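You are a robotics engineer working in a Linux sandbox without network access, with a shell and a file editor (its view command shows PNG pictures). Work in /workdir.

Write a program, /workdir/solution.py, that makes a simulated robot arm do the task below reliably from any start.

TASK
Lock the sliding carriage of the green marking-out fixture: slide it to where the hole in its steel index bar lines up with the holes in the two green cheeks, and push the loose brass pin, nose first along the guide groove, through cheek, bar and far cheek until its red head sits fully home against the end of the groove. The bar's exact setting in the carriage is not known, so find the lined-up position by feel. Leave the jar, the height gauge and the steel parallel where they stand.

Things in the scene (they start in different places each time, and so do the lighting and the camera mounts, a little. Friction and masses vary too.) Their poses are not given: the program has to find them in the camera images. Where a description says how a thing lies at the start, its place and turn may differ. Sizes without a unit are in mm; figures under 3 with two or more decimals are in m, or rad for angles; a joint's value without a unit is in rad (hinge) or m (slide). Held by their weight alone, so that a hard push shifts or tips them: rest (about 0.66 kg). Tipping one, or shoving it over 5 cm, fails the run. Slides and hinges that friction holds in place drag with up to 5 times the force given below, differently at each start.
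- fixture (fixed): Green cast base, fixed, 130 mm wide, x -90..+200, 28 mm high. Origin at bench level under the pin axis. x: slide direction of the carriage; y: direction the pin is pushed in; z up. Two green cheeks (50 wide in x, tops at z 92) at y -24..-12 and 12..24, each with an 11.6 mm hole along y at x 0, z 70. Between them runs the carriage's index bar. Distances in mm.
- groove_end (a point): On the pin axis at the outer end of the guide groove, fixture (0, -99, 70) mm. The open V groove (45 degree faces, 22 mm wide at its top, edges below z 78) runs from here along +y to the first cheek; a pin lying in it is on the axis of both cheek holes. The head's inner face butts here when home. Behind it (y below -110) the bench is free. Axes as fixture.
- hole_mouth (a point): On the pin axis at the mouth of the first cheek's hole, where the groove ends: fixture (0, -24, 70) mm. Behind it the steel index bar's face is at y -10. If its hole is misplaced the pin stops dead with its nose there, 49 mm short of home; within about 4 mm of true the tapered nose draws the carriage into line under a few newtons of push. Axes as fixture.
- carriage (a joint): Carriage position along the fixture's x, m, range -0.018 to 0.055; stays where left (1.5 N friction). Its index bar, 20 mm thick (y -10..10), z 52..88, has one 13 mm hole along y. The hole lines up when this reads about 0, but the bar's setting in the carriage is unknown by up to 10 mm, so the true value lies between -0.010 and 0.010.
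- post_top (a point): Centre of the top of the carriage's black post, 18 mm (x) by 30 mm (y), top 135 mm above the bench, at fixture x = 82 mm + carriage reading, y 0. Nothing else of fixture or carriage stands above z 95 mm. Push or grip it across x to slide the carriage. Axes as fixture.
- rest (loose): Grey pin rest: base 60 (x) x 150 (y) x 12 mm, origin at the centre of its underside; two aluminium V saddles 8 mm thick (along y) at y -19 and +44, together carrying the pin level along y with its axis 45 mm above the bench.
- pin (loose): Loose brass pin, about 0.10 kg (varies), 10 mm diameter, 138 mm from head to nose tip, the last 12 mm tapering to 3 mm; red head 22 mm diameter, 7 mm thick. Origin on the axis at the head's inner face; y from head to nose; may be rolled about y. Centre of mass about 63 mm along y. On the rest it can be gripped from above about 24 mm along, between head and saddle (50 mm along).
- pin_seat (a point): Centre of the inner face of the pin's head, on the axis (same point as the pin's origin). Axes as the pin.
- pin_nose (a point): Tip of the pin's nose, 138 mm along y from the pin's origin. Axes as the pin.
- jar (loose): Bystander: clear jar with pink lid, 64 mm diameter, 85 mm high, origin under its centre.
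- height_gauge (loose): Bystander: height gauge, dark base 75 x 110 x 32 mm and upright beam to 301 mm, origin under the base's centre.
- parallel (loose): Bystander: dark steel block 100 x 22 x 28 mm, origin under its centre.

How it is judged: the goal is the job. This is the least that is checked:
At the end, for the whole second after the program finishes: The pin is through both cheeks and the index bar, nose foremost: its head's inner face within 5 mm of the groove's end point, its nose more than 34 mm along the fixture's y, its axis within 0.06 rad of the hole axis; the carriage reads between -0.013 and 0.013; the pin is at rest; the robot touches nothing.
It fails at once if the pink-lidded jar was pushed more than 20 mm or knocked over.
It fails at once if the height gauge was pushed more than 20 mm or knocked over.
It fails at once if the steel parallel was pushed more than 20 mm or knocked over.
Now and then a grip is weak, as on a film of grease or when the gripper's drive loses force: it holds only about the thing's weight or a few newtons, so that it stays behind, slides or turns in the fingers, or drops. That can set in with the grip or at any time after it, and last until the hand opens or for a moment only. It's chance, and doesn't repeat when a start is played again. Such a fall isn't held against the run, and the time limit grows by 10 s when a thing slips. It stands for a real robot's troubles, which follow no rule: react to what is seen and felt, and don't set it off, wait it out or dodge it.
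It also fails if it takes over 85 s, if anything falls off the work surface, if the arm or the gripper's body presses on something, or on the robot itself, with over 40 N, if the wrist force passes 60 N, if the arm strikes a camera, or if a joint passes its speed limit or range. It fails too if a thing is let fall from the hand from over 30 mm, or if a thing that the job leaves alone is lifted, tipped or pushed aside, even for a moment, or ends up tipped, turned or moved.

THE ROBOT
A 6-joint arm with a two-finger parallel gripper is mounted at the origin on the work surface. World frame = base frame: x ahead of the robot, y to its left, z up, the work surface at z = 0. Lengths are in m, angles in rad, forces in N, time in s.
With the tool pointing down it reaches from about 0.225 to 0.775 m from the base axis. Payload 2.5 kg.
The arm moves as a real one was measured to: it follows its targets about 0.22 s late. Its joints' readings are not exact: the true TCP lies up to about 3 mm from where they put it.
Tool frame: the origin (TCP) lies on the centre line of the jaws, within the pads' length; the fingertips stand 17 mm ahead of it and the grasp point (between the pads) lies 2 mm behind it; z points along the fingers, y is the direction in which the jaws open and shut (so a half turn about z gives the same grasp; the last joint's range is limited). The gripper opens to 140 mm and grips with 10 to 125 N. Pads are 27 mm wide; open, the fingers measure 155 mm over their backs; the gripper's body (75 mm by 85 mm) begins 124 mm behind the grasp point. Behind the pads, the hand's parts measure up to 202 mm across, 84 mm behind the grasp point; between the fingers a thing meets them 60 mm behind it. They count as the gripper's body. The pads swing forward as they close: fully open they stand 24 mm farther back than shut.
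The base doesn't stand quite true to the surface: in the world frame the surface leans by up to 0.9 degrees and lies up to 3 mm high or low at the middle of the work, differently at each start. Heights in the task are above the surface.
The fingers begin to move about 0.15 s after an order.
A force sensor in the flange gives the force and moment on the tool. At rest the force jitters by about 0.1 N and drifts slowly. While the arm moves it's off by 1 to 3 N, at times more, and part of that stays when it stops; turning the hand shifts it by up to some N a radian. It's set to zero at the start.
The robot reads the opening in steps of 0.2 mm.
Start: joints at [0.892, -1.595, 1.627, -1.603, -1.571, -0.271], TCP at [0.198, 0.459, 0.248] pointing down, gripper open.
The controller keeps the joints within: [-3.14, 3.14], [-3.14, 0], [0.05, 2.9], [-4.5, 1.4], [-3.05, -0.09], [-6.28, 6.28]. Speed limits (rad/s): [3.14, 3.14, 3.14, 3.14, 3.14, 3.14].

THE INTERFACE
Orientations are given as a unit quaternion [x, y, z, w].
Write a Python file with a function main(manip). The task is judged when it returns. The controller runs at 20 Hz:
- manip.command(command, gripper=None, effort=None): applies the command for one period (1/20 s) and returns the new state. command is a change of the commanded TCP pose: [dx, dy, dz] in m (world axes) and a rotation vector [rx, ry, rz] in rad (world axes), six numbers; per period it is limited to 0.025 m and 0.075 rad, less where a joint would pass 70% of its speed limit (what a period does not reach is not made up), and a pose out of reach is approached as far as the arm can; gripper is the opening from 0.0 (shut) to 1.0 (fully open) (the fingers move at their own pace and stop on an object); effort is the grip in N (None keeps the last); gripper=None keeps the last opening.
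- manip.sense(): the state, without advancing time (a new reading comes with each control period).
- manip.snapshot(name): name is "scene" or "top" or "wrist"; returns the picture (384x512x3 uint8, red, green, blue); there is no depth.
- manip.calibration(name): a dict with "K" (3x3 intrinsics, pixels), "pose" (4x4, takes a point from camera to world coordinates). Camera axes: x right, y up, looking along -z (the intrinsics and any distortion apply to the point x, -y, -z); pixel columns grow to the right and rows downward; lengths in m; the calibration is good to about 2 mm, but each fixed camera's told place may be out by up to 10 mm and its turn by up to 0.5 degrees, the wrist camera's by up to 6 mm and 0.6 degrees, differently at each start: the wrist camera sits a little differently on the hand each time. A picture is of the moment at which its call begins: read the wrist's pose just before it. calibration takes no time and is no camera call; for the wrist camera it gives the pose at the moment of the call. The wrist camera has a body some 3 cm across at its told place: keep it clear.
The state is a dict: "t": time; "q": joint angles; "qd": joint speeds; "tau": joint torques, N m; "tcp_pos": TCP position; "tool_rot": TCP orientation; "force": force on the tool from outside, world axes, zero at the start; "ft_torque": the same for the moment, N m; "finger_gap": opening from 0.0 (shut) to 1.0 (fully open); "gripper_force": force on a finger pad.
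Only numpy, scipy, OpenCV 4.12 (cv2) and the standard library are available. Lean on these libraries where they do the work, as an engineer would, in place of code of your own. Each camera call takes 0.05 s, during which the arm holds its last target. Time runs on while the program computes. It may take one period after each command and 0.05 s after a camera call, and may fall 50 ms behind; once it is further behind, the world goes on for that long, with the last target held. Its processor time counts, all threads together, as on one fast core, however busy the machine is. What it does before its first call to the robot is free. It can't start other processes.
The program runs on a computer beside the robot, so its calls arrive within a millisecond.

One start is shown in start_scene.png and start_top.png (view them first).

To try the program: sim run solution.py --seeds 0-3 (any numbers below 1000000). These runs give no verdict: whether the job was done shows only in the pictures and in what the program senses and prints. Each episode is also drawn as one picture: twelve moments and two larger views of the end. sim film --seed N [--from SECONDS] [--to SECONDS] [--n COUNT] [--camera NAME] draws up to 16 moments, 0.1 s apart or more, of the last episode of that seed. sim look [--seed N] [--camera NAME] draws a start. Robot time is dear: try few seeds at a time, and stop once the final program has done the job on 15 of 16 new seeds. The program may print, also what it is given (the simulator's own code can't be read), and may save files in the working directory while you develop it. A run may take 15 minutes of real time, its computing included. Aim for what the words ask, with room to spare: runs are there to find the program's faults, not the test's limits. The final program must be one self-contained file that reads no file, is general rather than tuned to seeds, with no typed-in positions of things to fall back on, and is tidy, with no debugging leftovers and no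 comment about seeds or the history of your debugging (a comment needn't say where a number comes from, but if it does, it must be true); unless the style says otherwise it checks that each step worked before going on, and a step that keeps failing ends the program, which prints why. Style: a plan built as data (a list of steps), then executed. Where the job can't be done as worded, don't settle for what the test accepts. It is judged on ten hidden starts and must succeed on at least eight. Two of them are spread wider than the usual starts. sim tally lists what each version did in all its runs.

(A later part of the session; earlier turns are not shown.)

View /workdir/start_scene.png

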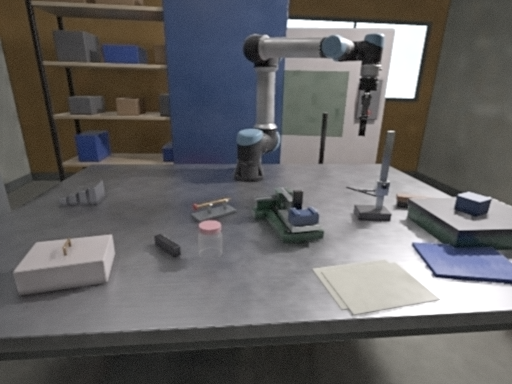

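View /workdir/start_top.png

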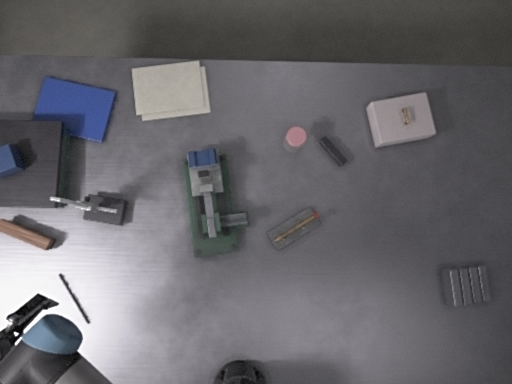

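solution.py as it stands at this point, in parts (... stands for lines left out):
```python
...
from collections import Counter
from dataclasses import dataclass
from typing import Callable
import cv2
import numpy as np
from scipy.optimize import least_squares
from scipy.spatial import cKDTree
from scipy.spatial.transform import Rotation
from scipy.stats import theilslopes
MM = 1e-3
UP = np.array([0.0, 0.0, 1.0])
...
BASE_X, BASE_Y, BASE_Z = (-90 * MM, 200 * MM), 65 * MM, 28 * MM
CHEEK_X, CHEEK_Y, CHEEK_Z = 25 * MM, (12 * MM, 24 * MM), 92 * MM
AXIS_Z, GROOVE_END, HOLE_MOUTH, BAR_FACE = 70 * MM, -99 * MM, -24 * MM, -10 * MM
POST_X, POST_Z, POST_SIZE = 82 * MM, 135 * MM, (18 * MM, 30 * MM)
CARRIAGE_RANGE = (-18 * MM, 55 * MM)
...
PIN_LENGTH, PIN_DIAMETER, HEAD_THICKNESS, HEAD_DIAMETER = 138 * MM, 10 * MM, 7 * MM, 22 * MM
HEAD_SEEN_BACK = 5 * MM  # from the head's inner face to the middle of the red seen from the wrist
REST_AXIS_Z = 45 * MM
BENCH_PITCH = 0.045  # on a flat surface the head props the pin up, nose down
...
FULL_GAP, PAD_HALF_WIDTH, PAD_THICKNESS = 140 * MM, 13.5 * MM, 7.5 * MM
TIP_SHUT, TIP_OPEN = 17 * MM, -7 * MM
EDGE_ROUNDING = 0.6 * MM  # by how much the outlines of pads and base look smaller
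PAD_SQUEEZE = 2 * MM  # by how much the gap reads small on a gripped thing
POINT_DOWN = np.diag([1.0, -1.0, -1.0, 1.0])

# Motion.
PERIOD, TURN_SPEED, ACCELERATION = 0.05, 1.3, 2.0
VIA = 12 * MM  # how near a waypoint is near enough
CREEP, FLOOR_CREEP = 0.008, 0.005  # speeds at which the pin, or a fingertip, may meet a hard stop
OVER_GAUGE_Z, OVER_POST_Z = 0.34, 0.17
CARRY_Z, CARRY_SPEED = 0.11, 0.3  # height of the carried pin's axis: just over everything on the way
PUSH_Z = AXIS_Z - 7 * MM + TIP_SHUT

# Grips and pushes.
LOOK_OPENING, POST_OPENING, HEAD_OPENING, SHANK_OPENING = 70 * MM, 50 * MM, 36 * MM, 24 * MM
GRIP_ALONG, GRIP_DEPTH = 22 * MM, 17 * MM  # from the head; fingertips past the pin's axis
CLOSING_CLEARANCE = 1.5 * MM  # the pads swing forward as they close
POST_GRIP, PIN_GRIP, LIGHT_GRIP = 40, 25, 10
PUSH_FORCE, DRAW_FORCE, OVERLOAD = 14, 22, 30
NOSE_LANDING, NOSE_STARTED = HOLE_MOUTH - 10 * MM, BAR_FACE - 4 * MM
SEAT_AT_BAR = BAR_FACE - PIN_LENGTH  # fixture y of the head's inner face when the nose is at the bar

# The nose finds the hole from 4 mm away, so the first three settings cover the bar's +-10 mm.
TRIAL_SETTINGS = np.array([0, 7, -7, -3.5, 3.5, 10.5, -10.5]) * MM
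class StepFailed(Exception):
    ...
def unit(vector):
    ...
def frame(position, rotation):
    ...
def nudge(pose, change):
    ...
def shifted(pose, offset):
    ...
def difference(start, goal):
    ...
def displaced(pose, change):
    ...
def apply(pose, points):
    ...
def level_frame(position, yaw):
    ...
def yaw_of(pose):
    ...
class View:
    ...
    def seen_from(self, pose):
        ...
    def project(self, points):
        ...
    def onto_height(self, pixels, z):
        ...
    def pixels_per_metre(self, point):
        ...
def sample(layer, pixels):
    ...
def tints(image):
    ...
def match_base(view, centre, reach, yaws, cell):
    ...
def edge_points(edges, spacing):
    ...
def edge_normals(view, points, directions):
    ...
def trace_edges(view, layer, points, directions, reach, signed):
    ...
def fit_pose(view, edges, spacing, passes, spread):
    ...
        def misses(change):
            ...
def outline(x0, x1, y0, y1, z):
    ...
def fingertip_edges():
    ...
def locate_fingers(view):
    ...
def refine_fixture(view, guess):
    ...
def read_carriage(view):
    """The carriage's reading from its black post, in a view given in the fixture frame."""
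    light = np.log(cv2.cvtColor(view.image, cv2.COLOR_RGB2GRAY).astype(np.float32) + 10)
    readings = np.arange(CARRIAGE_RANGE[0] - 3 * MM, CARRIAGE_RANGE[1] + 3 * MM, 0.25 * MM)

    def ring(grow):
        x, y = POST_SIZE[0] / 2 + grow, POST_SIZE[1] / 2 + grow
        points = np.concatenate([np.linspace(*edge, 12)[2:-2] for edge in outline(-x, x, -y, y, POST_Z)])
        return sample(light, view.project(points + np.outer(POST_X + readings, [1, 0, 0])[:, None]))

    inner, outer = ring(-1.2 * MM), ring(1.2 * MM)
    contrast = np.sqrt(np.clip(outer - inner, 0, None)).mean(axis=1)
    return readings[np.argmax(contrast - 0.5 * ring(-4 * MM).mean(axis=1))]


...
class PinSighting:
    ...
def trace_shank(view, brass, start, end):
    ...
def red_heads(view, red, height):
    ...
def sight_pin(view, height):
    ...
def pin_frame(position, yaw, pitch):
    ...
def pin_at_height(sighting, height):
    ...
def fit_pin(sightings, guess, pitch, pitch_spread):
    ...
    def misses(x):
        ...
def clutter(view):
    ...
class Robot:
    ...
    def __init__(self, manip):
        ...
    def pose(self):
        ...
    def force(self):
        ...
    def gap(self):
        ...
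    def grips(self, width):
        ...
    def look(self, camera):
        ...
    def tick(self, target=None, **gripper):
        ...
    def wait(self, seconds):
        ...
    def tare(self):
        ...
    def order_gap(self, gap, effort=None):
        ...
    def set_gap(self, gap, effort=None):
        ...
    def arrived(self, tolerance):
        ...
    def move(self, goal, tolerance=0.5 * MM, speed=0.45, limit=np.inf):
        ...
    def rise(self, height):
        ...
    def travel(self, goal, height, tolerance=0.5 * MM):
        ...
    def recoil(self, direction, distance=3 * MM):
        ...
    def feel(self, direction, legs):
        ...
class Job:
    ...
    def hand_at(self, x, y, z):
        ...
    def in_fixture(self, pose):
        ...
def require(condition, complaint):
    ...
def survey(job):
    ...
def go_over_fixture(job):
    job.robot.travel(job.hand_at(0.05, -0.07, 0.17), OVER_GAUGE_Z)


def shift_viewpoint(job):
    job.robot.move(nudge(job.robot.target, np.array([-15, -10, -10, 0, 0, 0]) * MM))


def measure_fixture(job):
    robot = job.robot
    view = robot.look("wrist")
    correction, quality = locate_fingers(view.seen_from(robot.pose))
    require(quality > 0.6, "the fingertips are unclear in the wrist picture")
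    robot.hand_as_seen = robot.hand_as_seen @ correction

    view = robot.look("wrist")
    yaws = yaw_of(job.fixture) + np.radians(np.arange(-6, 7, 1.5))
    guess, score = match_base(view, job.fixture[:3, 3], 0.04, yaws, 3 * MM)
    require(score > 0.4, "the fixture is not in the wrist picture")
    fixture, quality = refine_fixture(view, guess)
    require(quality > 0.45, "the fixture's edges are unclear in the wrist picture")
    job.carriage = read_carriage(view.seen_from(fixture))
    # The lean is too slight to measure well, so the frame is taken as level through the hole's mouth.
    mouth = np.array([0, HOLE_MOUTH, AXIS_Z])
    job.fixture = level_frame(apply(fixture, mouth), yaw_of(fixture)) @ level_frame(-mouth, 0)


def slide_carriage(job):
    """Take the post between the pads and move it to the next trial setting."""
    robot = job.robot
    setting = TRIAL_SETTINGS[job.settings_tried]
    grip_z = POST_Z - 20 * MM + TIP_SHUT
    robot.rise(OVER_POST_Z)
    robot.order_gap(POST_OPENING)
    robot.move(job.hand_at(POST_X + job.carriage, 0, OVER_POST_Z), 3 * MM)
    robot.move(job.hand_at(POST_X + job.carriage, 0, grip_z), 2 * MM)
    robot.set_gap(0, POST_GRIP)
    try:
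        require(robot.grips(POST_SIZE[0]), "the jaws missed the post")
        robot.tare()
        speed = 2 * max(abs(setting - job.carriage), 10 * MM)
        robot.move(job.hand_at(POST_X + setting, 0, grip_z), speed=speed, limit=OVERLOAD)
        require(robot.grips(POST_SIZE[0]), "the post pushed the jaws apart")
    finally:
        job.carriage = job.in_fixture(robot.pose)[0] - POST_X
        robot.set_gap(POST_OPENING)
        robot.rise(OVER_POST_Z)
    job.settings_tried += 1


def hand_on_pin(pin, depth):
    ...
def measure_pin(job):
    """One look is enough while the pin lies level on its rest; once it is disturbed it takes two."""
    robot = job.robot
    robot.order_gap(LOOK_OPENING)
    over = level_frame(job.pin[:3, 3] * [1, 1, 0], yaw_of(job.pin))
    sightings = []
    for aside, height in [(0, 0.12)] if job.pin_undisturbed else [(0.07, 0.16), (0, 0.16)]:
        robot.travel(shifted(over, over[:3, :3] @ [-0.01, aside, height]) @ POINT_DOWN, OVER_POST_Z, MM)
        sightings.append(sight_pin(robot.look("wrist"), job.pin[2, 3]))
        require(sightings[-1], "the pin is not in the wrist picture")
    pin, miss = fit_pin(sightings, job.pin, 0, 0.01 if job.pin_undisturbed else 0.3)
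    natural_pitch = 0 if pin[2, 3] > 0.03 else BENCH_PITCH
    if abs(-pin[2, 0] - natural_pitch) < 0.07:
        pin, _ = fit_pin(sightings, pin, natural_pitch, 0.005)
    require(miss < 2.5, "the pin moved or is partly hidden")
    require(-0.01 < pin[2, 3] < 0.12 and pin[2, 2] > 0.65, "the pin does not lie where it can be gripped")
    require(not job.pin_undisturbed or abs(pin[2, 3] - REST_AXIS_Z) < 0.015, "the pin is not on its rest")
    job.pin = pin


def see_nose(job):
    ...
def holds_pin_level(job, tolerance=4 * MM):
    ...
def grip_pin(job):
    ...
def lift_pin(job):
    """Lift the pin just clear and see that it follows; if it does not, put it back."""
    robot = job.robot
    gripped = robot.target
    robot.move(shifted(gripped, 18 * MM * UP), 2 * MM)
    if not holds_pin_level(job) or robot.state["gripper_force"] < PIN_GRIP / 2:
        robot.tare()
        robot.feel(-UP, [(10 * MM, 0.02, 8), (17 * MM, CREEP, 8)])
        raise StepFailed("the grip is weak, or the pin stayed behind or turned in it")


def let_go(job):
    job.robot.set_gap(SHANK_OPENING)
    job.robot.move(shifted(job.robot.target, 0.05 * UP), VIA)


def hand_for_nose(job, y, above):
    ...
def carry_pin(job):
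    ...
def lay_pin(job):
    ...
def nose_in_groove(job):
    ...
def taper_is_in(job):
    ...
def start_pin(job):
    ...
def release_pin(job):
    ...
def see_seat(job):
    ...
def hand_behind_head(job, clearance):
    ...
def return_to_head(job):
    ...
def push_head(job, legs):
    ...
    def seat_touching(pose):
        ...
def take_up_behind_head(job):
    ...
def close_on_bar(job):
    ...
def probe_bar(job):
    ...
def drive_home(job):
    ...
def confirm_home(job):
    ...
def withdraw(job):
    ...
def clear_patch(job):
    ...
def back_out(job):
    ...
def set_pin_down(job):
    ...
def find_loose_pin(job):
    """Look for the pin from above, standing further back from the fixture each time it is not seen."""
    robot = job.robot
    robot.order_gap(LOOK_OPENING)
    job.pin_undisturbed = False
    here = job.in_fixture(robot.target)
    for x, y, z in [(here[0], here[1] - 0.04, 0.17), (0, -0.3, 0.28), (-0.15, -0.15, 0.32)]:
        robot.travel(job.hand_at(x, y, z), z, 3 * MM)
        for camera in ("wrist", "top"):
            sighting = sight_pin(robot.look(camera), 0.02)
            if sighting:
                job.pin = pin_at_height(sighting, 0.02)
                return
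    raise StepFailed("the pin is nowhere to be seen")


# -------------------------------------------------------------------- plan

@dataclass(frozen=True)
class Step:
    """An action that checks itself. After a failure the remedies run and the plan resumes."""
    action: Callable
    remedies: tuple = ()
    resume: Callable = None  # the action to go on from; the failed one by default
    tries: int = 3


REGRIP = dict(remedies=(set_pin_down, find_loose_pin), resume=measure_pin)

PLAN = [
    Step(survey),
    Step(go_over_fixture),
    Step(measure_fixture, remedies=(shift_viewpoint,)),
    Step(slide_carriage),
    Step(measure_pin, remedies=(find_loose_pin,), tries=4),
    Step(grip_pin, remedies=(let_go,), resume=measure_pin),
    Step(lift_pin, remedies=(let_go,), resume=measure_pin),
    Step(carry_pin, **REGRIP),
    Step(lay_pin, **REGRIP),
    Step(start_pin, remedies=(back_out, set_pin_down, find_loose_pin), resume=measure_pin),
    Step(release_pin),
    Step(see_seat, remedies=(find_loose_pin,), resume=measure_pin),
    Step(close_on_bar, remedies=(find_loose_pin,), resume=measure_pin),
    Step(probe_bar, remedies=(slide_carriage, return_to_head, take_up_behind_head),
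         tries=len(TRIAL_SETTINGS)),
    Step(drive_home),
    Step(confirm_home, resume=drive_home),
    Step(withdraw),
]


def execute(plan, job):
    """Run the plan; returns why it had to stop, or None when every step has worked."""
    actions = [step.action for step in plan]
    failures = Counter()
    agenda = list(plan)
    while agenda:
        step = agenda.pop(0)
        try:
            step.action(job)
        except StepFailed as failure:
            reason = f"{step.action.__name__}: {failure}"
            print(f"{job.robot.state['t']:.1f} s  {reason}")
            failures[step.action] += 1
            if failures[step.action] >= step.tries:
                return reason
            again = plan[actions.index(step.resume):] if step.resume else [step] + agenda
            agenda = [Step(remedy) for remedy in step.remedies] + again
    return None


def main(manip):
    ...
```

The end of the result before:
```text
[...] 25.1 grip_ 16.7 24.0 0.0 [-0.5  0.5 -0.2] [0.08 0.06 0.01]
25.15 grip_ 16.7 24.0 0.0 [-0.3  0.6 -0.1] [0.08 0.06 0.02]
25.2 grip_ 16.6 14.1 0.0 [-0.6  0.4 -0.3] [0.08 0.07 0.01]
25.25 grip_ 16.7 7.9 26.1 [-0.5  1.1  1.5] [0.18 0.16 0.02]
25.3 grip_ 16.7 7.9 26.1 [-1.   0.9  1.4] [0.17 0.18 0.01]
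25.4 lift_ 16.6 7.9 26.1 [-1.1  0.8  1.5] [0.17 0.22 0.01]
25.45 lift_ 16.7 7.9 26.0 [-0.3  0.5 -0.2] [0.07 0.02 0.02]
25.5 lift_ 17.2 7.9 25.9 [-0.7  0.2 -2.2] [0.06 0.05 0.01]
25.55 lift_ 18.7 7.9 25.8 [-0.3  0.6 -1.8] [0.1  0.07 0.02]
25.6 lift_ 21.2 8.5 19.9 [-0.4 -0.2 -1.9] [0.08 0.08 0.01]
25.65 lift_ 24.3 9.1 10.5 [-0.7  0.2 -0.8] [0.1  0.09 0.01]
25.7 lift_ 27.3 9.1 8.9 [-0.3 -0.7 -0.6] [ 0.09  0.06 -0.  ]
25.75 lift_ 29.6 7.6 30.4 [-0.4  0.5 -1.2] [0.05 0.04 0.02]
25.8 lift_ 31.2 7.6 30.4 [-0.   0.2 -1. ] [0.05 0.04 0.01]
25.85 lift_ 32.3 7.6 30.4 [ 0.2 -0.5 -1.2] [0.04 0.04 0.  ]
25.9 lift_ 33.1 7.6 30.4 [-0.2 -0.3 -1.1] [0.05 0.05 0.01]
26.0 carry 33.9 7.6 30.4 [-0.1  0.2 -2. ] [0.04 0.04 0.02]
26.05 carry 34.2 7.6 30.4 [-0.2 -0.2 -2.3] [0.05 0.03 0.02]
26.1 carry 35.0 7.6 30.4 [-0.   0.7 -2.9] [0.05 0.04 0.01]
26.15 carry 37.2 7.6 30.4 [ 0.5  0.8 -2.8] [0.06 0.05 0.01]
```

```bash
cd /workdir; python3 - <<'E'
s=open('solution.py').read()
def rep(a,b):
    global s
    assert s.count(a)==1,(a,s.count(a)); s=s.replace(a,b)
def between(a,b,new):
    global s
    i=s.index(a); j=s.index(b,i); s=s[:i]+new+s[j:]
rep("CLOSING_CLEARANCE = 1.5","CLOSING_CLEARANCE = 0.6")
rep("LOOK_OPENING, POST_OPENING, HEAD_OPENING, SHANK_OPENING = 70 * MM, 50 * MM, 36 * MM, 24 * MM","WIDE_OPENING, HEAD_OPENING, SHANK_OPENING = 70 * MM, 36 * MM, 24 * MM")
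s=s.replace("LOOK_OPENING","WIDE_OPENING").replace("POST_OPENING","WIDE_OPENING")
between("    if not holds_pin_level(job) or robot.state","def let_go",'''    firm = holds_pin_level(job) and robot.state["gripper_force"] > PIN_GRIP / 2
    if not firm and robot.grips(PIN_DIAMETER):
        robot.tare()
        robot.feel(-UP, [(10 * MM, 0.015, 6), (17 * MM, CREEP, 6)])
    require(firm, "the grip is weak, or the pin stayed behind or turned in it")


''')
rep('''    gripped = robot.target
    robot.move(shifted(gripped,''','''    robot.move(shifted(robot.target,''')
rep('''        job.carriage = job.in_fixture(robot.pose)[0] - POST_X
''','')
rep("    job.settings_tried += 1","    job.carriage = setting\n    job.settings_tried += 1")
rep('''def slide_carriage''','''def see_carriage(job):
    job.robot.travel(job.hand_at(*VIEWPOINT), OVER_POST_Z)
    job.carriage = read_carriage(job.robot.look("wrist").seen_from(job.fixture))


def slide_carriage''')
rep("job.hand_at(0.05, -0.07, 0.17)","job.hand_at(*VIEWPOINT)")
rep("CARRY_Z, CARRY_SPEED =","VIEWPOINT = (0.05, -0.07, OVER_POST_Z)  # in the fixture frame: the wrist camera sees all of it\nCARRY_Z, CARRY_SPEED =")
between("@dataclass(frozen=True)","def execute",'''@dataclass(frozen=True)
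class Step:
    """An action that checks itself. After a failure its remedy is run and the plan resumes."""
    action: Callable
    remedy: tuple = ()
    resume: Callable = None  # the action to go on from; the failed one by default
    tries: int = 3


SLIDE_CARRIAGE = Step(slide_carriage, remedy=(Step(see_carriage),))
NEXT_SETTING = (SLIDE_CARRIAGE, Step(return_to_head), Step(take_up_behind_head))
LET_GO = (Step(let_go),)
FIND_PIN = (Step(find_loose_pin, tries=2),)
PUT_DOWN = (Step(set_pin_down),) + FIND_PIN

PLAN = [
    Step(survey),
    Step(go_over_fixture),
    Step(measure_fixture, remedy=(Step(shift_viewpoint),)),
    SLIDE_CARRIAGE,
    Step(measure_pin, remedy=FIND_PIN, tries=5),
    Step(grip_pin, remedy=LET_GO, resume=measure_pin),
    Step(lift_pin, remedy=LET_GO, resume=measure_pin, tries=4),
    Step(carry_pin, remedy=PUT_DOWN, resume=measure_pin),
    Step(lay_pin, remedy=PUT_DOWN, resume=measure_pin),
    Step(start_pin, remedy=(Step(back_out),) + PUT_DOWN, resume=measure_pin),
    Step(release_pin),
    Step(see_seat, remedy=FIND_PIN, resume=measure_pin),
    Step(close_on_bar, remedy=FIND_PIN, resume=measure_pin),
    Step(probe_bar, remedy=NEXT_SETTING, tries=len(TRIAL_SETTINGS)),
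    Step(drive_home),
    Step(confirm_home, resume=drive_home),
    Step(withdraw),
]


''')
rep("[Step(remedy) for remedy in step.remedies] + again","list(step.remedy) + again")
open('solution.py','w').write(s)
h=open('hook.txt').read().replace("[Step(r) for r in step.remedies]","list(step.remedy)"); open('hook.txt','w').write(h)
E
cat solution.py; python3 - <<'E'
import pickle,glob,numpy as np,inspect
import solution as S
from solution import *
src=inspect.getsource(read_carriage).replace("return readings[np.argmax(contrast - 0.5 * ring(-4 * MM).mean(axis=1))]","sc=contrast - 0.5 * ring(-4 * MM).mean(axis=1); b=sc.argmax(); return readings[b]*1e3, sc[b]-sc[abs(readings-readings[b])>.015].max()")
exec(src,S.__dict__)
for f in sorted(glob.glob('d/r_*')):
    L,P,F=pickle.load(open(f,'rb')); p=[p for p in P if p[1]=='measure_fixture']; v=View(*p[1][3:6])
    print(f,np.round(S.read_carriage(v.seen_from(F)),2),round(locate_fingers(View(*p[0][3:6]).seen_from(p[0][6]))[1],2),round(refine_fixture(v,F)[1],2))
E
```

```text
"""Lock the marking-out fixture's carriage with the brass pin.

The top camera finds the fixture and the pin roughly. The wrist camera, corrected against the
hand's own fingertips, measures them. The carriage is slid to a trial setting, the pin is laid in
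the groove, and the shut fingertips push on its head. If the nose stops on the index bar, the next
setting is tried. The job is the list PLAN at the end of the file, which main() executes.

Lengths are in m, angles in rad, forces in N. Poses are 4x4 matrices.
"""
from collections import Counter
from dataclasses import dataclass
from typing import Callable

import cv2
import numpy as np
from scipy.optimize import least_squares
from scipy.spatial import cKDTree
from scipy.spatial.transform import Rotation
from scipy.stats import theilslopes

MM = 1e-3
UP = np.array([0.0, 0.0, 1.0])

# Fixture, in its own frame.
BASE_X, BASE_Y, BASE_Z = (-90 * MM, 200 * MM), 65 * MM, 28 * MM
CHEEK_X, CHEEK_Y, CHEEK_Z = 25 * MM, (12 * MM, 24 * MM), 92 * MM
AXIS_Z, GROOVE_END, HOLE_MOUTH, BAR_FACE = 70 * MM, -99 * MM, -24 * MM, -10 * MM
POST_X, POST_Z, POST_SIZE = 82 * MM, 135 * MM, (18 * MM, 30 * MM)
CARRIAGE_RANGE = (-18 * MM, 55 * MM)

# Pin and its rest.
PIN_LENGTH, PIN_DIAMETER, HEAD_THICKNESS, HEAD_DIAMETER = 138 * MM, 10 * MM, 7 * MM, 22 * MM
HEAD_SEEN_BACK = 5 * MM  # from the head's inner face to the middle of the red seen from the wrist
REST_AXIS_Z = 45 * MM
BENCH_PITCH = 0.045  # on a flat surface the head props the pin up, nose down

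# Hand, in the tool frame.
FULL_GAP, PAD_HALF_WIDTH, PAD_THICKNESS = 140 * MM, 13.5 * MM, 7.5 * MM
TIP_SHUT, TIP_OPEN = 17 * MM, -7 * MM
EDGE_ROUNDING = 0.6 * MM  # by how much the outlines of pads and base look smaller
PAD_SQUEEZE = 2 * MM  # by how much the gap reads small on a gripped thing
POINT_DOWN = np.diag([1.0, -1.0, -1.0, 1.0])

# Motion.
PERIOD, TURN_SPEED, ACCELERATION = 0.05, 1.3, 2.0
VIA = 12 * MM  # how near a waypoint is near enough
CREEP, FLOOR_CREEP = 0.008, 0.005  # speeds at which the pin, or a fingertip, may meet a hard stop
OVER_GAUGE_Z, OVER_POST_Z = 0.34, 0.17
VIEWPOINT = (0.05, -0.07, OVER_POST_Z)  # in the fixture frame: the wrist camera sees all of it
CARRY_Z, CARRY_SPEED = 0.11, 0.3  # height of the carried pin's axis: just over everything on the way
PUSH_Z = AXIS_Z - 7 * MM + TIP_SHUT

# Grips and pushes.
WIDE_OPENING, HEAD_OPENING, SHANK_OPENING = 70 * MM, 36 * MM, 24 * MM
GRIP_ALONG, GRIP_DEPTH = 22 * MM, 17 * MM  # from the head; fingertips past the pin's axis
CLOSING_CLEARANCE = 0.6 * MM  # the pads swing forward as they close
POST_GRIP, PIN_GRIP, LIGHT_GRIP = 40, 25, 10
PUSH_FORCE, DRAW_FORCE, OVERLOAD = 14, 22, 30
NOSE_LANDING, NOSE_STARTED = HOLE_MOUTH - 10 * MM, BAR_FACE - 4 * MM
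SEAT_AT_BAR = BAR_FACE - PIN_LENGTH  # fixture y of the head's inner face when the nose is at the bar

# The nose finds the hole from 4 mm away, so the first three settings cover the bar's +-10 mm.
TRIAL_SETTINGS = np.array([0, 7, -7, -3.5, 3.5, 10.5, -10.5]) * MM


class StepFailed(Exception):
    """A step's own check found that it did not work."""


# ---------------------------------------------------------------- geometry

def unit(vector):
    return vector / np.linalg.norm(vector, axis=-1, keepdims=True)


def frame(position, rotation):
    pose = np.eye(4)
    pose[:3, :3], pose[:3, 3] = rotation.as_matrix(), position
    return pose


def nudge(pose, change):
    """The pose shifted by change[:3] and turned by change[3:], both in its own axes."""
    return pose @ frame(change[:3], Rotation.from_rotvec(change[3:6]))


def shifted(pose, offset):
    result = pose.copy()
    result[:3, 3] += offset
    return result


def difference(start, goal):
    """The shift and rotation vector, in world axes, from one pose to another."""
    turn = Rotation.from_matrix(goal[:3, :3] @ start[:3, :3].T)
    return np.r_[goal[:3, 3] - start[:3, 3], turn.as_rotvec()]


def displaced(pose, change):
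    """The pose moved by such a difference."""
    return frame(pose[:3, 3] + change[:3], Rotation.from_rotvec(change[3:]) * Rotation.from_matrix(pose[:3, :3]))


def apply(pose, points):
    return np.asarray(points, float) @ pose[:3, :3].T + pose[:3, 3]


def level_frame(position, yaw):
    return frame(position, Rotation.from_euler("z", yaw))


def yaw_of(pose):
    return np.arctan2(pose[1, 0], pose[0, 0])


@dataclass
class View:
    """A picture with its camera's intrinsics and pose."""
    image: np.ndarray
    K: np.ndarray
    pose: np.ndarray

    def seen_from(self, pose):
        """The same picture with the camera's pose expressed in the given frame."""
        return View(self.image, self.K, np.linalg.inv(pose) @ self.pose)

    def project(self, points):
        local = (np.asarray(points, float) - self.pose[:3, 3]) @ self.pose[:3, :3]
        pixels = local * [1, -1, -1] @ self.K.T
        return pixels[..., :2] / pixels[..., 2:]

    def onto_height(self, pixels, z):
        pixels = np.asarray(pixels, float)
        rays = np.concatenate([pixels, np.ones_like(pixels[..., :1])], axis=-1)
        rays = rays @ np.linalg.inv(self.K).T * [1, -1, -1] @ self.pose[:3, :3].T
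        return self.pose[:3, 3] + rays * (z - self.pose[2, 3]) / rays[..., 2:]

    def pixels_per_metre(self, point):
        return self.K[0, 0] / ((self.pose[:3, 3] - point) @ self.pose[:3, 2])


# ------------------------------------------------------------------ vision

def sample(layer, pixels):
    pixels = pixels.astype(np.float32)
    return cv2.remap(layer, pixels[..., 0], pixels[..., 1], cv2.INTER_LINEAR,
                     borderMode=cv2.BORDER_REPLICATE)


def tints(image):
    """How green, how brassy and how red each pixel is, whatever its brightness."""
    r, g, b = cv2.split(cv2.GaussianBlur(image.astype(np.float32), (0, 0), 0.8))
    total = r + g + b + 30
    return ((g - np.maximum(r, b)) / total, (np.minimum(r, g) - b) / total,
            (r - np.maximum(g, b) - np.maximum(g - b, 0) / 2) / total)


def match_base(view, centre, reach, yaws, cell):
    """Best level pose of the green base near centre, and its score (1 is a perfect match)."""
    half = int(0.23 / cell)
    span = np.arange(-half - int(reach / cell), half + int(reach / cell) + 1) * cell
    x, y = np.meshgrid(span, span)
    grid = np.stack([x + centre[0], y + centre[1], np.full_like(x, BASE_Z)], axis=-1)
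    green = np.pad(np.clip(tints(view.image)[0] / 0.03, 0, 1), 1)
    plan = sample(green, view.project(grid) + 1)

    x, y = np.meshgrid(*[np.arange(-half, half + 1) * cell] * 2)
    inside = (x > BASE_X[0]) & (x < BASE_X[1]) & (abs(y) < BASE_Y)
    bare = inside & ((x < -50 * MM) | (abs(y) > 50 * MM))
    border = ~inside & (x > BASE_X[0] - 0.02) & (x < BASE_X[1]) & (abs(y) < BASE_Y + 0.02)
    template = ((bare * 1.0 - border) / bare.sum()).astype(np.float32)

    best_score, best_pose = -np.inf, None
    for yaw in yaws:
        turn = cv2.getRotationMatrix2D((half, half), -np.degrees(yaw), 1)
        scores = cv2.matchTemplate(plan, cv2.warpAffine(template, turn, template.shape), cv2.TM_CCORR)
        _, score, _, (column, row) = cv2.minMaxLoc(scores)
        if score > best_score:
            origin = grid[row + half, column + half] - BASE_Z * UP
            best_score, best_pose = score, level_frame(origin, yaw)
    return best_pose, best_score


def edge_points(edges, spacing):
    """Points along the (start, end) edges, and the edge's direction at each."""
    points, directions = [], []
    for start, end in np.asarray(edges, float):
        count = max(1, round(np.linalg.norm(end - start) / spacing))
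        points += [start + (end - start) * (i + 0.5) / count for i in range(count)]
        directions += [unit(end - start)] * count
    return np.array(points), np.array(directions)


def edge_normals(view, points, directions):
    """Unit vectors in the picture that point to the right of the edges."""
    along = unit(view.project(points + MM * directions) - view.project(points))
    return np.stack([-along[:, 1], along[:, 0]], axis=1)


def trace_edges(view, layer, points, directions, reach, signed):
    """Find the strongest step in layer across each model edge point, within reach pixels.

    If signed, only steps that fall towards the edge's right in the picture count.
    Returns the pixels found, the edge normals and the steps' strengths.
    """
    pixels, normals = view.project(points), edge_normals(view, points, directions)
    along = normals[:, ::-1] * [1, -1]
    offsets = np.arange(-reach - 0.5, reach + 0.6, 0.25)
    lines = pixels[:, None] + offsets[:, None] * normals[:, None]
    profile = np.mean([sample(layer, lines + k * along[:, None]) for k in range(-2, 3)], axis=0)
    fall = profile[:, :-4] - profile[:, 4:]
    step = fall if signed else np.linalg.norm(fall, axis=-1)
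    peak = step.argmax(axis=1)
    strength = step.max(axis=1) * ((peak > 0) & (peak < step.shape[1] - 1))
    return pixels + offsets[peak + 2, None] * normals, normals, strength


def fit_pose(view, edges, spacing, passes, spread):
    """Correct the pose of a rigid model, in whose frame the view is given, from its edges.

    Each pass is (layer, reach, signed, least strength); spread is the prior error of the
    pose's six numbers. Returns the correction and the share of edge points that agree.
    """
    points, directions = edge_points(edges, spacing)
    change = np.zeros(6)
    for layer, reach, signed, least in passes:
        moved = view.seen_from(nudge(np.eye(4), change))
        found, normals, strength = trace_edges(moved, layer, points, directions, reach, signed)
        seen = strength > least

        def misses(change):
            pixels = view.project(apply(nudge(np.eye(4), change), points[seen]))
            return ((pixels - found[seen]) * normals[seen]).sum(axis=1)

        change = least_squares(lambda c: np.r_[misses(c), 0.5 * c / spread], change, x_scale=spread,
                               loss="soft_l1", f_scale=0.5, max_nfev=15).x
    return nudge(np.eye(4), change), np.sum(abs(misses(change)) < 1) / len(points)


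def outline(x0, x1, y0, y1, z):
    """A level rectangle's four edges, anticlockwise from above, starting with the one at y0."""
    corners = [(x0, y0, z), (x1, y0, z), (x1, y1, z), (x0, y1, z)]
    return list(zip(corners, corners[1:] + corners[:1]))


def fingertip_edges():
    """The open fingertips' silhouette in the tool frame, with the finger on the edges' right."""
    inner, outer = FULL_GAP / 2 + EDGE_ROUNDING, FULL_GAP / 2 + PAD_THICKNESS - EDGE_ROUNDING
    x, tip, back = PAD_HALF_WIDTH - EDGE_ROUNDING, TIP_OPEN, TIP_OPEN - 30 * MM
    right = [((-x, inner, back), (-x, inner, tip - 3 * MM)),
             ((-x + 2 * MM, inner, tip), (x - 2 * MM, inner, tip)),
             ((x, inner + MM, tip), (x, outer - MM, tip)),
             ((x, outer, tip - 3 * MM), (x, outer, back))]
    mirror = np.array([1, -1, 1])
    return right + [(end * mirror, start * mirror) for start, end in right]


def locate_fingers(view):
    """Where the open hand really is in a view given in the tool frame, and the fit's quality."""
    grey = cv2.GaussianBlur(cv2.cvtColor(view.image, cv2.COLOR_RGB2GRAY).astype(np.float32), (0, 0), 0.6)
    points, directions = edge_points(fingertip_edges(), 2.5 * MM)
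    normals = edge_normals(view, points, directions)
    steps = np.arange(-10, 10.1) * MM
    shifts = np.stack(np.meshgrid(steps, steps, steps[2:-2:2]), axis=-1).reshape(-1, 3)
    pixels = view.project(points + shifts[:, None])
    contrast = sample(grey, pixels - 1.5 * normals) - sample(grey, pixels + 1.5 * normals)
    rough = level_frame(shifts[np.clip(contrast, 0, 50).mean(axis=1).argmax()], 0)
    fine, quality = fit_pose(view.seen_from(rough), fingertip_edges(), 2.5 * MM,
                             [(grey, 3, True, 3), (grey, 2, True, 3)], np.r_[[4 * MM] * 3, [0.003] * 3])
    return rough @ fine, quality


def refine_fixture(view, guess):
    """The fixture's pose from the edges of its base and cheeks, and the fit's quality."""
    x0, x1, y, z = BASE_X[0] + EDGE_ROUNDING, BASE_X[1], BASE_Y - EDGE_ROUNDING, BASE_Z
    base = [((x0 + 5 * MM, -y, z), (-45 * MM, -y, z)), ((45 * MM, -y, z), (x1 - 30 * MM, -y, z)),
            ((x1 - 30 * MM, y, z), (x0 + 5 * MM, y, z)), ((x0, y - 5 * MM, z), (x0, -y + 5 * MM, z))]
    near, far = CHEEK_Y
    cheeks = (outline(-CHEEK_X, CHEEK_X, near, far, CHEEK_Z)
              + outline(-CHEEK_X, CHEEK_X, -far, -near, CHEEK_Z))
    colour = cv2.GaussianBlur(view.image.astype(np.float32), (0, 0), 0.6)
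    green = cv2.GaussianBlur(colour @ np.float32([-0.5, 1, -0.5]), (0, 0), 0.8)
    spread = np.array([0.01, 0.01, 0.01, 0.008, 0.008, 0.03])
    rough, _ = fit_pose(view.seen_from(guess), base, 6 * MM,
                        [(green, 7, True, 0.8), (green, 3, True, 0.8)], spread)
    guess = guess @ rough
    fine, quality = fit_pose(view.seen_from(guess), base + cheeks * 2, 6 * MM,
                             [(green, 3, True, 0.8), (colour, 1.5, False, 6)], spread)
    return guess @ fine, quality


def read_carriage(view):
    """The carriage's reading from its black post, in a view given in the fixture frame."""
    light = np.log(cv2.cvtColor(view.image, cv2.COLOR_RGB2GRAY).astype(np.float32) + 10)
    readings = np.arange(CARRIAGE_RANGE[0] - 3 * MM, CARRIAGE_RANGE[1] + 3 * MM, 0.25 * MM)

    def ring(grow):
        x, y = POST_SIZE[0] / 2 + grow, POST_SIZE[1] / 2 + grow
        points = np.concatenate([np.linspace(*edge, 12)[2:-2] for edge in outline(-x, x, -y, y, POST_Z)])
        return sample(light, view.project(points + np.outer(POST_X + readings, [1, 0, 0])[:, None]))

    inner, outer = ring(-1.2 * MM), ring(1.2 * MM)
    contrast = np.sqrt(np.clip(outer - inner, 0, None)).mean(axis=1)
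    return readings[np.argmax(contrast - 0.5 * ring(-4 * MM).mean(axis=1))]


@dataclass
class PinSighting:
    """The pixels of the centre of the pin's head and of the far end of its shank in a view."""
    view: View
    head: np.ndarray
    nose: np.ndarray


def trace_shank(view, brass, start, end):
    """Follow the brass shank from start towards its expected end; the pixel where it ends, or None."""
    first, last = view.project([start, end])
    along = unit(last - first)
    across = along[::-1] * [1, -1]
    length = np.linalg.norm(last - first)
    width = PIN_DIAMETER * view.pixels_per_metre((start + end) / 2)

    stations = np.arange(0, 0.85 * length)
    offsets = np.arange(-width - 2, width + 2.1, 0.5)
    cuts = sample(brass, first + stations[:, None, None] * along + offsets[:, None] * across)
    level = np.percentile(cuts.max(axis=1), 75)
    weights = np.clip(cuts - 0.35 * level, 0, 0.3 * level)
    seen = cuts.max(axis=1) > 0.6 * level
    if level < 0.015 or seen.mean() < 0.4:
        return None
    middles = weights[seen] @ offsets / weights[seen].sum(axis=1)
    line = np.poly1d(theilslopes(middles, stations[seen], method="joint")[:2])

    stations = np.arange(0, 1.3 * length, 0.25)
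    pixels = first + stations[:, None] * along + line(stations)[:, None] * across
< truncated lines 336-622 >
...s(POST_SIZE[0]), "the jaws missed the post")
        robot.tare()
        speed = 2 * max(abs(setting - job.carriage), 10 * MM)
        robot.move(job.hand_at(POST_X + setting, 0, grip_z), speed=speed, limit=OVERLOAD)
        require(robot.grips(POST_SIZE[0]), "the post pushed the jaws apart")
    finally:
        robot.set_gap(WIDE_OPENING)
        robot.rise(OVER_POST_Z)
    job.carriage = setting
    job.settings_tried += 1


def hand_on_pin(pin, depth):
    """The hand square to the pin at its grip point, the fingertips reaching depth past its axis."""
    return shifted(pin, pin[:3, :3] @ [GRIP_ALONG, 0, TIP_SHUT - depth]) @ POINT_DOWN


def measure_pin(job):
    """One look is enough while the pin lies level on its rest; once it is disturbed it takes two."""
    robot = job.robot
    robot.order_gap(WIDE_OPENING)
    over = level_frame(job.pin[:3, 3] * [1, 1, 0], yaw_of(job.pin))
    sightings = []
    for aside, height in [(0, 0.12)] if job.pin_undisturbed else [(0.07, 0.16), (0, 0.16)]:
        robot.travel(shifted(over, over[:3, :3] @ [-0.01, aside, height]) @ POINT_DOWN, OVER_POST_Z, MM)
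        sightings.append(sight_pin(robot.look("wrist"), job.pin[2, 3]))
        require(sightings[-1], "the pin is not in the wrist picture")
    pin, miss = fit_pin(sightings, job.pin, 0, 0.01 if job.pin_undisturbed else 0.3)
    natural_pitch = 0 if pin[2, 3] > 0.03 else BENCH_PITCH
    if abs(-pin[2, 0] - natural_pitch) < 0.07:
        pin, _ = fit_pin(sightings, pin, natural_pitch, 0.005)
    require(miss < 2.5, "the pin moved or is partly hidden")
    require(-0.01 < pin[2, 3] < 0.12 and pin[2, 2] > 0.65, "the pin does not lie where it can be gripped")
    require(not job.pin_undisturbed or abs(pin[2, 3] - REST_AXIS_Z) < 0.015, "the pin is not on its rest")
    job.pin = pin


def see_nose(job):
    """Where the held pin's nose appears, in the tool frame; None if the shank is not seen."""
    robot = job.robot
    view = robot.look("wrist").seen_from(robot.pose)
    z = job.nose_in_hand[2]
    start, end = np.array([25 * MM, 0, z]), np.array([PIN_LENGTH - GRIP_ALONG, 0, z])
    pixel = trace_shank(view, tints(view.image)[1], start, end)
    return None if pixel is None else view.onto_height(pixel, z)


def holds_pin_level(job, tolerance=4 * MM):
    nose = see_nose(job)
    return (job.robot.grips(PIN_DIAMETER) and nose is not None
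            and np.linalg.norm(nose - job.nose_in_hand) < tolerance)


def grip_pin(job):
    """Grip behind the first saddle; a disturbed pin may lie on the bench, so feel the way down."""
    robot = job.robot
    robot.order_gap(SHANK_OPENING)
    robot.move(hand_on_pin(job.pin, -0.025), 2 * MM)
    if job.pin_undisturbed:
        robot.move(hand_on_pin(job.pin, GRIP_DEPTH), MM)
    else:
        robot.tare()
        down = -job.pin[:3, 2]
        floor = robot.feel(down, [(0.018, 0.02, 3), (0.025 + GRIP_DEPTH, FLOOR_CREEP, 2.5)])
        if floor is not None:
            robot.move(shifted(floor, -down * CLOSING_CLEARANCE))
    job.pin_undisturbed = False
    robot.set_gap(0, PIN_GRIP)
    depth = apply(np.linalg.inv(robot.pose) @ job.pin, [GRIP_ALONG, 0, 0])[2]
    job.nose_in_hand = np.array([PIN_LENGTH - GRIP_ALONG, 0, depth])
    nose = see_nose(job)
    require(robot.grips(PIN_DIAMETER) and nose is not None and np.linalg.norm(nose - job.nose_in_hand) < 8 * MM,
            "the pin is not between the pads")
    job.nose_in_hand = nose


def lift_pin(job):
    """Lift the pin just clear and see that it follows; if it does not, put it back."""
    robot = job.robot
    robot.move(shifted(robot.target, 18 * MM * UP), 2 * MM)
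    firm = holds_pin_level(job) and robot.state["gripper_force"] > PIN_GRIP / 2
    if not firm and robot.grips(PIN_DIAMETER):
        robot.tare()
        robot.feel(-UP, [(10 * MM, 0.015, 6), (17 * MM, CREEP, 6)])
    require(firm, "the grip is weak, or the pin stayed behind or turned in it")


def let_go(job):
    job.robot.set_gap(SHANK_OPENING)
    job.robot.move(shifted(job.robot.target, 0.05 * UP), VIA)


def hand_for_nose(job, y, above):
    """The hand's pose that puts the held pin's nose at fixture y, this far above the hole axis."""
    along, _, depth = job.nose_in_hand
    return job.hand_at(0, y - along, AXIS_Z + depth + above)


def carry_pin(job):
    """Bring the pin into line with the groove, stopping short of the fixture to look at it."""
    robot = job.robot
    goal = hand_for_nose(job, GROOVE_END - 15 * MM, CARRY_Z - AXIS_Z)
    robot.rise(goal[2, 3])
    robot.move(goal, 3 * MM, CARRY_SPEED)
    require(holds_pin_level(job), "the pin slipped on the way")


def lay_pin(job):
    """Lower the pin until it touches the groove."""
    robot = job.robot
    robot.tare()
    robot.move(hand_for_nose(job, NOSE_LANDING, 10 * MM), speed=0.15, limit=12)
    require(holds_pin_level(job, 12 * MM), "the pin slipped over the groove")
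    robot.tare()
    contact = robot.feel(-UP, [(12 * MM, CREEP, 1.5)])
    robot.move(hand_for_nose(job, NOSE_LANDING, MM) if contact is None else shifted(contact, 0.7 * MM * UP))


def nose_in_groove(job):
    """The fixture y of the nose of the pin lying in the groove."""
    view = job.robot.look("wrist").seen_from(job.fixture)
    start, end = np.array([0, GROOVE_END - 10 * MM, AXIS_Z]), np.array([0, HOLE_MOUTH - 5 * MM, AXIS_Z])
    pixel = trace_shank(view, tints(view.image)[1], start, end)
    require(pixel is not None, "the pin is not in the groove")
    x, y, _ = view.onto_height(pixel, AXIS_Z)
    require(abs(x) < 4 * MM, "the pin lies beside the groove")
    return y


def taper_is_in(job):
    """Whether the shank has its full width right up to the hole's mouth."""
    view = job.robot.look("wrist").seen_from(job.fixture)
    x, y = np.meshgrid(np.arange(-9, 9.1, 0.25) * MM, HOLE_MOUTH - np.arange(3, 37) * MM)
    brass = sample(tints(view.image)[1], view.project(np.dstack([x, y, np.full_like(x, AXIS_Z)])))
    level = np.median(brass[16:].max(axis=1))
    widths = (brass > level / 2).sum(axis=1)
    return level > 0.015 and widths[:2].mean() > 0.7 * np.median(widths[16:])


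def start_pin(job):
    """Feed the nose into the first cheek, which keeps the pin from tipping out of the groove."""
    robot = job.robot
    nose = nose_in_groove(job)
    room = GROOVE_END - 5 * MM - PAD_HALF_WIDTH - job.in_fixture(robot.target)[1]
    robot.tare()
    legs = [(HOLE_MOUTH - 3 * MM - nose, 0.025, 8), (NOSE_STARTED - nose, CREEP, 8)]
    robot.feel(job.fixture[:3, 1], [(min(end, room), speed, limit) for end, speed, limit in legs])
    require(taper_is_in(job), "the nose did not go into the cheek")


def release_pin(job):
    """Open and back off past the head."""
    robot = job.robot
    robot.set_gap(HEAD_OPENING)
    y = job.in_fixture(robot.target)[1] - GRIP_ALONG - HEAD_THICKNESS - PAD_HALF_WIDTH
    robot.move(job.hand_at(0, y - 12 * MM, PUSH_Z), 2 * MM)


def see_seat(job):
    """Measure how far the pin has gone in, from its red head."""
    view = job.robot.look("wrist").seen_from(job.fixture)
    heads = [view.onto_height(pixel, AXIS_Z) for pixel in red_heads(view, tints(view.image)[2], AXIS_Z)]
    heads = [y for x, y, _ in heads if abs(x) < 5 * MM and HOLE_MOUTH - PIN_LENGTH - 10 * MM < y < 0]
    require(heads, "the pin's head is not in line with the groove")
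    job.seat = heads[0] + HEAD_SEEN_BACK


def hand_behind_head(job, clearance):
    return job.hand_at(0, job.seat - HEAD_THICKNESS - PAD_HALF_WIDTH - clearance, PUSH_Z)


def return_to_head(job):
    job.robot.order_gap(0)
    job.robot.travel(hand_behind_head(job, 10 * MM), OVER_POST_Z, 2 * MM)


def push_head(job, legs):
    """Push with shut fingers through legs of (seat's y, speed, force limit); True if the pin stopped."""
    robot = job.robot

    def seat_touching(pose):
        return job.in_fixture(pose)[1] + PAD_HALF_WIDTH + HEAD_THICKNESS

    start = seat_touching(robot.target)
    contact = robot.feel(job.fixture[:3, 1], [(y - start, speed, limit) for y, speed, limit in legs])
    job.seat = max(job.seat, seat_touching(robot.pose if contact is None else contact))
    if contact is not None:
        robot.move(hand_behind_head(job, 12 * MM), 3 * MM)
    return contact is not None


def take_up_behind_head(job):
    job.robot.move(hand_behind_head(job, 4 * MM), MM)
    job.robot.tare()


def close_on_bar(job):
    """Shut the fingers and push the nose to just short of the index bar."""
    job.robot.set_gap(0, POST_GRIP)
    take_up_behind_head(job)
    require(not push_head(job, [(SEAT_AT_BAR - 3 * MM, 0.015, PUSH_FORCE)]), "the nose is caught on the cheek")


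def probe_bar(job):
    """Push the nose past the index bar's face; a stop means that the hole is not there."""
    stopped = push_head(job, [(SEAT_AT_BAR + 9 * MM, CREEP, PUSH_FORCE)])
    require(not stopped or job.seat > SEAT_AT_BAR + 5 * MM,
            f"the nose stopped on the bar with the carriage at {job.carriage / MM:.0f} mm")


def drive_home(job):
    """Let the taper draw the carriage into line, then push until the head butts on the groove."""
    taper_in = SEAT_AT_BAR + 16 * MM
    stopped = push_head(job, [(taper_in, 0.012, DRAW_FORCE), (GROOVE_END - 3 * MM, 0.025, DRAW_FORCE),
                              (GROOVE_END + 7 * MM, CREEP, PUSH_FORCE)])
    require(stopped, "the fingers felt no stop")
    short = GROOVE_END - job.seat
    require(short < 3 * MM, f"the pin stopped {short / MM:.0f} mm short of home")


def confirm_home(job):
    see_seat(job)
    require(abs(job.seat - GROOVE_END) < 3 * MM, "the head is not seen at the groove's end")


def withdraw(job):
    job.robot.rise(OVER_POST_Z)


def clear_patch(job):
    """The nearest hand pose, at bench level, with room for the pin to lie in front of it."""
    here = job.in_fixture(job.robot.pose)
    spots = np.array([(x, y, 0) for x in np.arange(-0.3, 0.2, 0.02) for y in np.arange(-0.4, -0.1, 0.02)])
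    lanes = apply(job.fixture, spots[:, None] + np.outer(np.linspace(-0.02, 0.14, 9), [0, 1, 0]))[..., :2]
    room = cKDTree(job.obstacles[:, :2]).query(lanes)[0].min(axis=1)
    radii = np.linalg.norm(lanes, axis=-1)
    in_reach = (radii.min(axis=1) > 0.3) & (radii.max(axis=1) < 0.7)
    merit = np.minimum(room, 0.08) - 0.1 * np.linalg.norm((spots - here)[:, :2], axis=1)
    best = np.argmax(np.where(in_reach, merit, -np.inf))
    require(room[best] > 0.03, "there is no clear patch of bench for the pin")
    return job.hand_at(*spots[best])


def back_out(job):
    """Draw the nose clear of the cheek."""
    job.robot.move(shifted(job.robot.target, -0.03 * job.fixture[:3, 1]), 3 * MM, speed=0.08)


def set_pin_down(job):
    """Lay a pin that has turned in the fingers on the bench, swinging it level about its nose."""
    robot = job.robot
    robot.rise(OVER_POST_Z)
    if robot.gap > 2 * MM:
        spot, forward = clear_patch(job), job.fixture[:3, 1]
        radius, low = PIN_LENGTH - GRIP_ALONG, TIP_SHUT + 16 * MM
        robot.move(shifted(spot, radius * forward + (low + radius) * UP), VIA, CARRY_SPEED)
        robot.order_gap(0, LIGHT_GRIP)
        for angle in np.linspace(np.pi / 2, 0, 36):
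            robot.tick(shifted(spot, radius * (1 - np.cos(angle)) * forward
                               + (low + radius * np.sin(angle)) * UP))
        robot.wait(0.4)
        robot.tare()
        robot.feel(-UP, [(5 * MM, 0.015, 4), (18 * MM, FLOOR_CREEP, 4)])
        let_go(job)


def find_loose_pin(job):
    """Look for the pin from above, standing further back from the fixture each time it is not seen."""
    robot = job.robot
    robot.order_gap(WIDE_OPENING)
    job.pin_undisturbed = False
    here = job.in_fixture(robot.target)
    for x, y, z in [(here[0], here[1] - 0.04, 0.17), (0, -0.3, 0.28), (-0.15, -0.15, 0.32)]:
        robot.travel(job.hand_at(x, y, z), z, 3 * MM)
        for camera in ("wrist", "top"):
            sighting = sight_pin(robot.look(camera), 0.02)
            if sighting:
                job.pin = pin_at_height(sighting, 0.02)
                return
    raise StepFailed("the pin is nowhere to be seen")


# -------------------------------------------------------------------- plan

@dataclass(frozen=True)
class Step:
    """An action that checks itself. After a failure its remedy is run and the plan resumes."""
    action: Callable
    remedy: tuple = ()
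    resume: Callable = None  # the action to go on from; the failed one by default
    tries: int = 3


SLIDE_CARRIAGE = Step(slide_carriage, remedy=(Step(see_carriage),))
NEXT_SETTING = (SLIDE_CARRIAGE, Step(return_to_head), Step(take_up_behind_head))
LET_GO = (Step(let_go),)
FIND_PIN = (Step(find_loose_pin, tries=2),)
PUT_DOWN = (Step(set_pin_down),) + FIND_PIN

PLAN = [
    Step(survey),
    Step(go_over_fixture),
    Step(measure_fixture, remedy=(Step(shift_viewpoint),)),
    SLIDE_CARRIAGE,
    Step(measure_pin, remedy=FIND_PIN, tries=5),
    Step(grip_pin, remedy=LET_GO, resume=measure_pin),
    Step(lift_pin, remedy=LET_GO, resume=measure_pin, tries=4),
    Step(carry_pin, remedy=PUT_DOWN, resume=measure_pin),
    Step(lay_pin, remedy=PUT_DOWN, resume=measure_pin),
    Step(start_pin, remedy=(Step(back_out),) + PUT_DOWN, resume=measure_pin),
    Step(release_pin),
    Step(see_seat, remedy=FIND_PIN, resume=measure_pin),
    Step(close_on_bar, remedy=FIND_PIN, resume=measure_pin),
    Step(probe_bar, remedy=NEXT_SETTING, tries=len(TRIAL_SETTINGS)),
    Step(drive_home),
    Step(confirm_home, resume=drive_home),
    Step(withdraw),
]


def execute(plan, job):
    """Run the plan; returns why it had to stop, or None when every step has worked."""
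    actions = [step.action for step in plan]
    failures = Counter()
    agenda = list(plan)
    while agenda:
        step = agenda.pop(0)
        try:
            step.action(job)
        except StepFailed as failure:
            reason = f"{step.action.__name__}: {failure}"
            print(f"{job.robot.state['t']:.1f} s  {reason}")
            failures[step.action] += 1
            if failures[step.action] >= step.tries:
                return reason
            again = plan[actions.index(step.resume):] if step.resume else [step] + agenda
            agenda = list(step.remedy) + again
    return None


def main(manip):
    job = Job(Robot(manip))
    reason = execute(PLAN, job)
    print(f"Gave up at {reason}" if reason else "The pin is home and the carriage is locked.")
d/r_257.pkl [40.5   0.47] 1.0 0.82
d/r_26629.pkl [45.75  0.58] 0.68 0.77
d/r_27692.pkl [38.25  0.51] 0.97 0.76
d/r_29386.pkl [22.25  0.61] 1.0 0.84
d/r_339.pkl [30.25  0.59] 1.0 0.67
d/r_37949.pkl [42.    0.47] 0.92 0.86
d/r_38634.pkl [24.5   0.57] 1.0 0.78
d/r_48688.pkl [37.75  0.24] 1.0 0.71
d/r_52869.pkl [24.25  0.18] 0.95 0.75
d/r_61970.pkl [51.25  0.16] 1.0 0.88
d/r_71614.pkl [29.5  0.2] 1.0 0.82
d/r_77679.pkl [22.75  0.4 ] 0.98 0.79
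d/r_79703.pkl [38.5   0.13] 0.88 0.8
d/r_92981.pkl [24.25  0.14] 1.0 0.53
d/r_98456.pkl [23.25  0.66] 1.0 0.86
```

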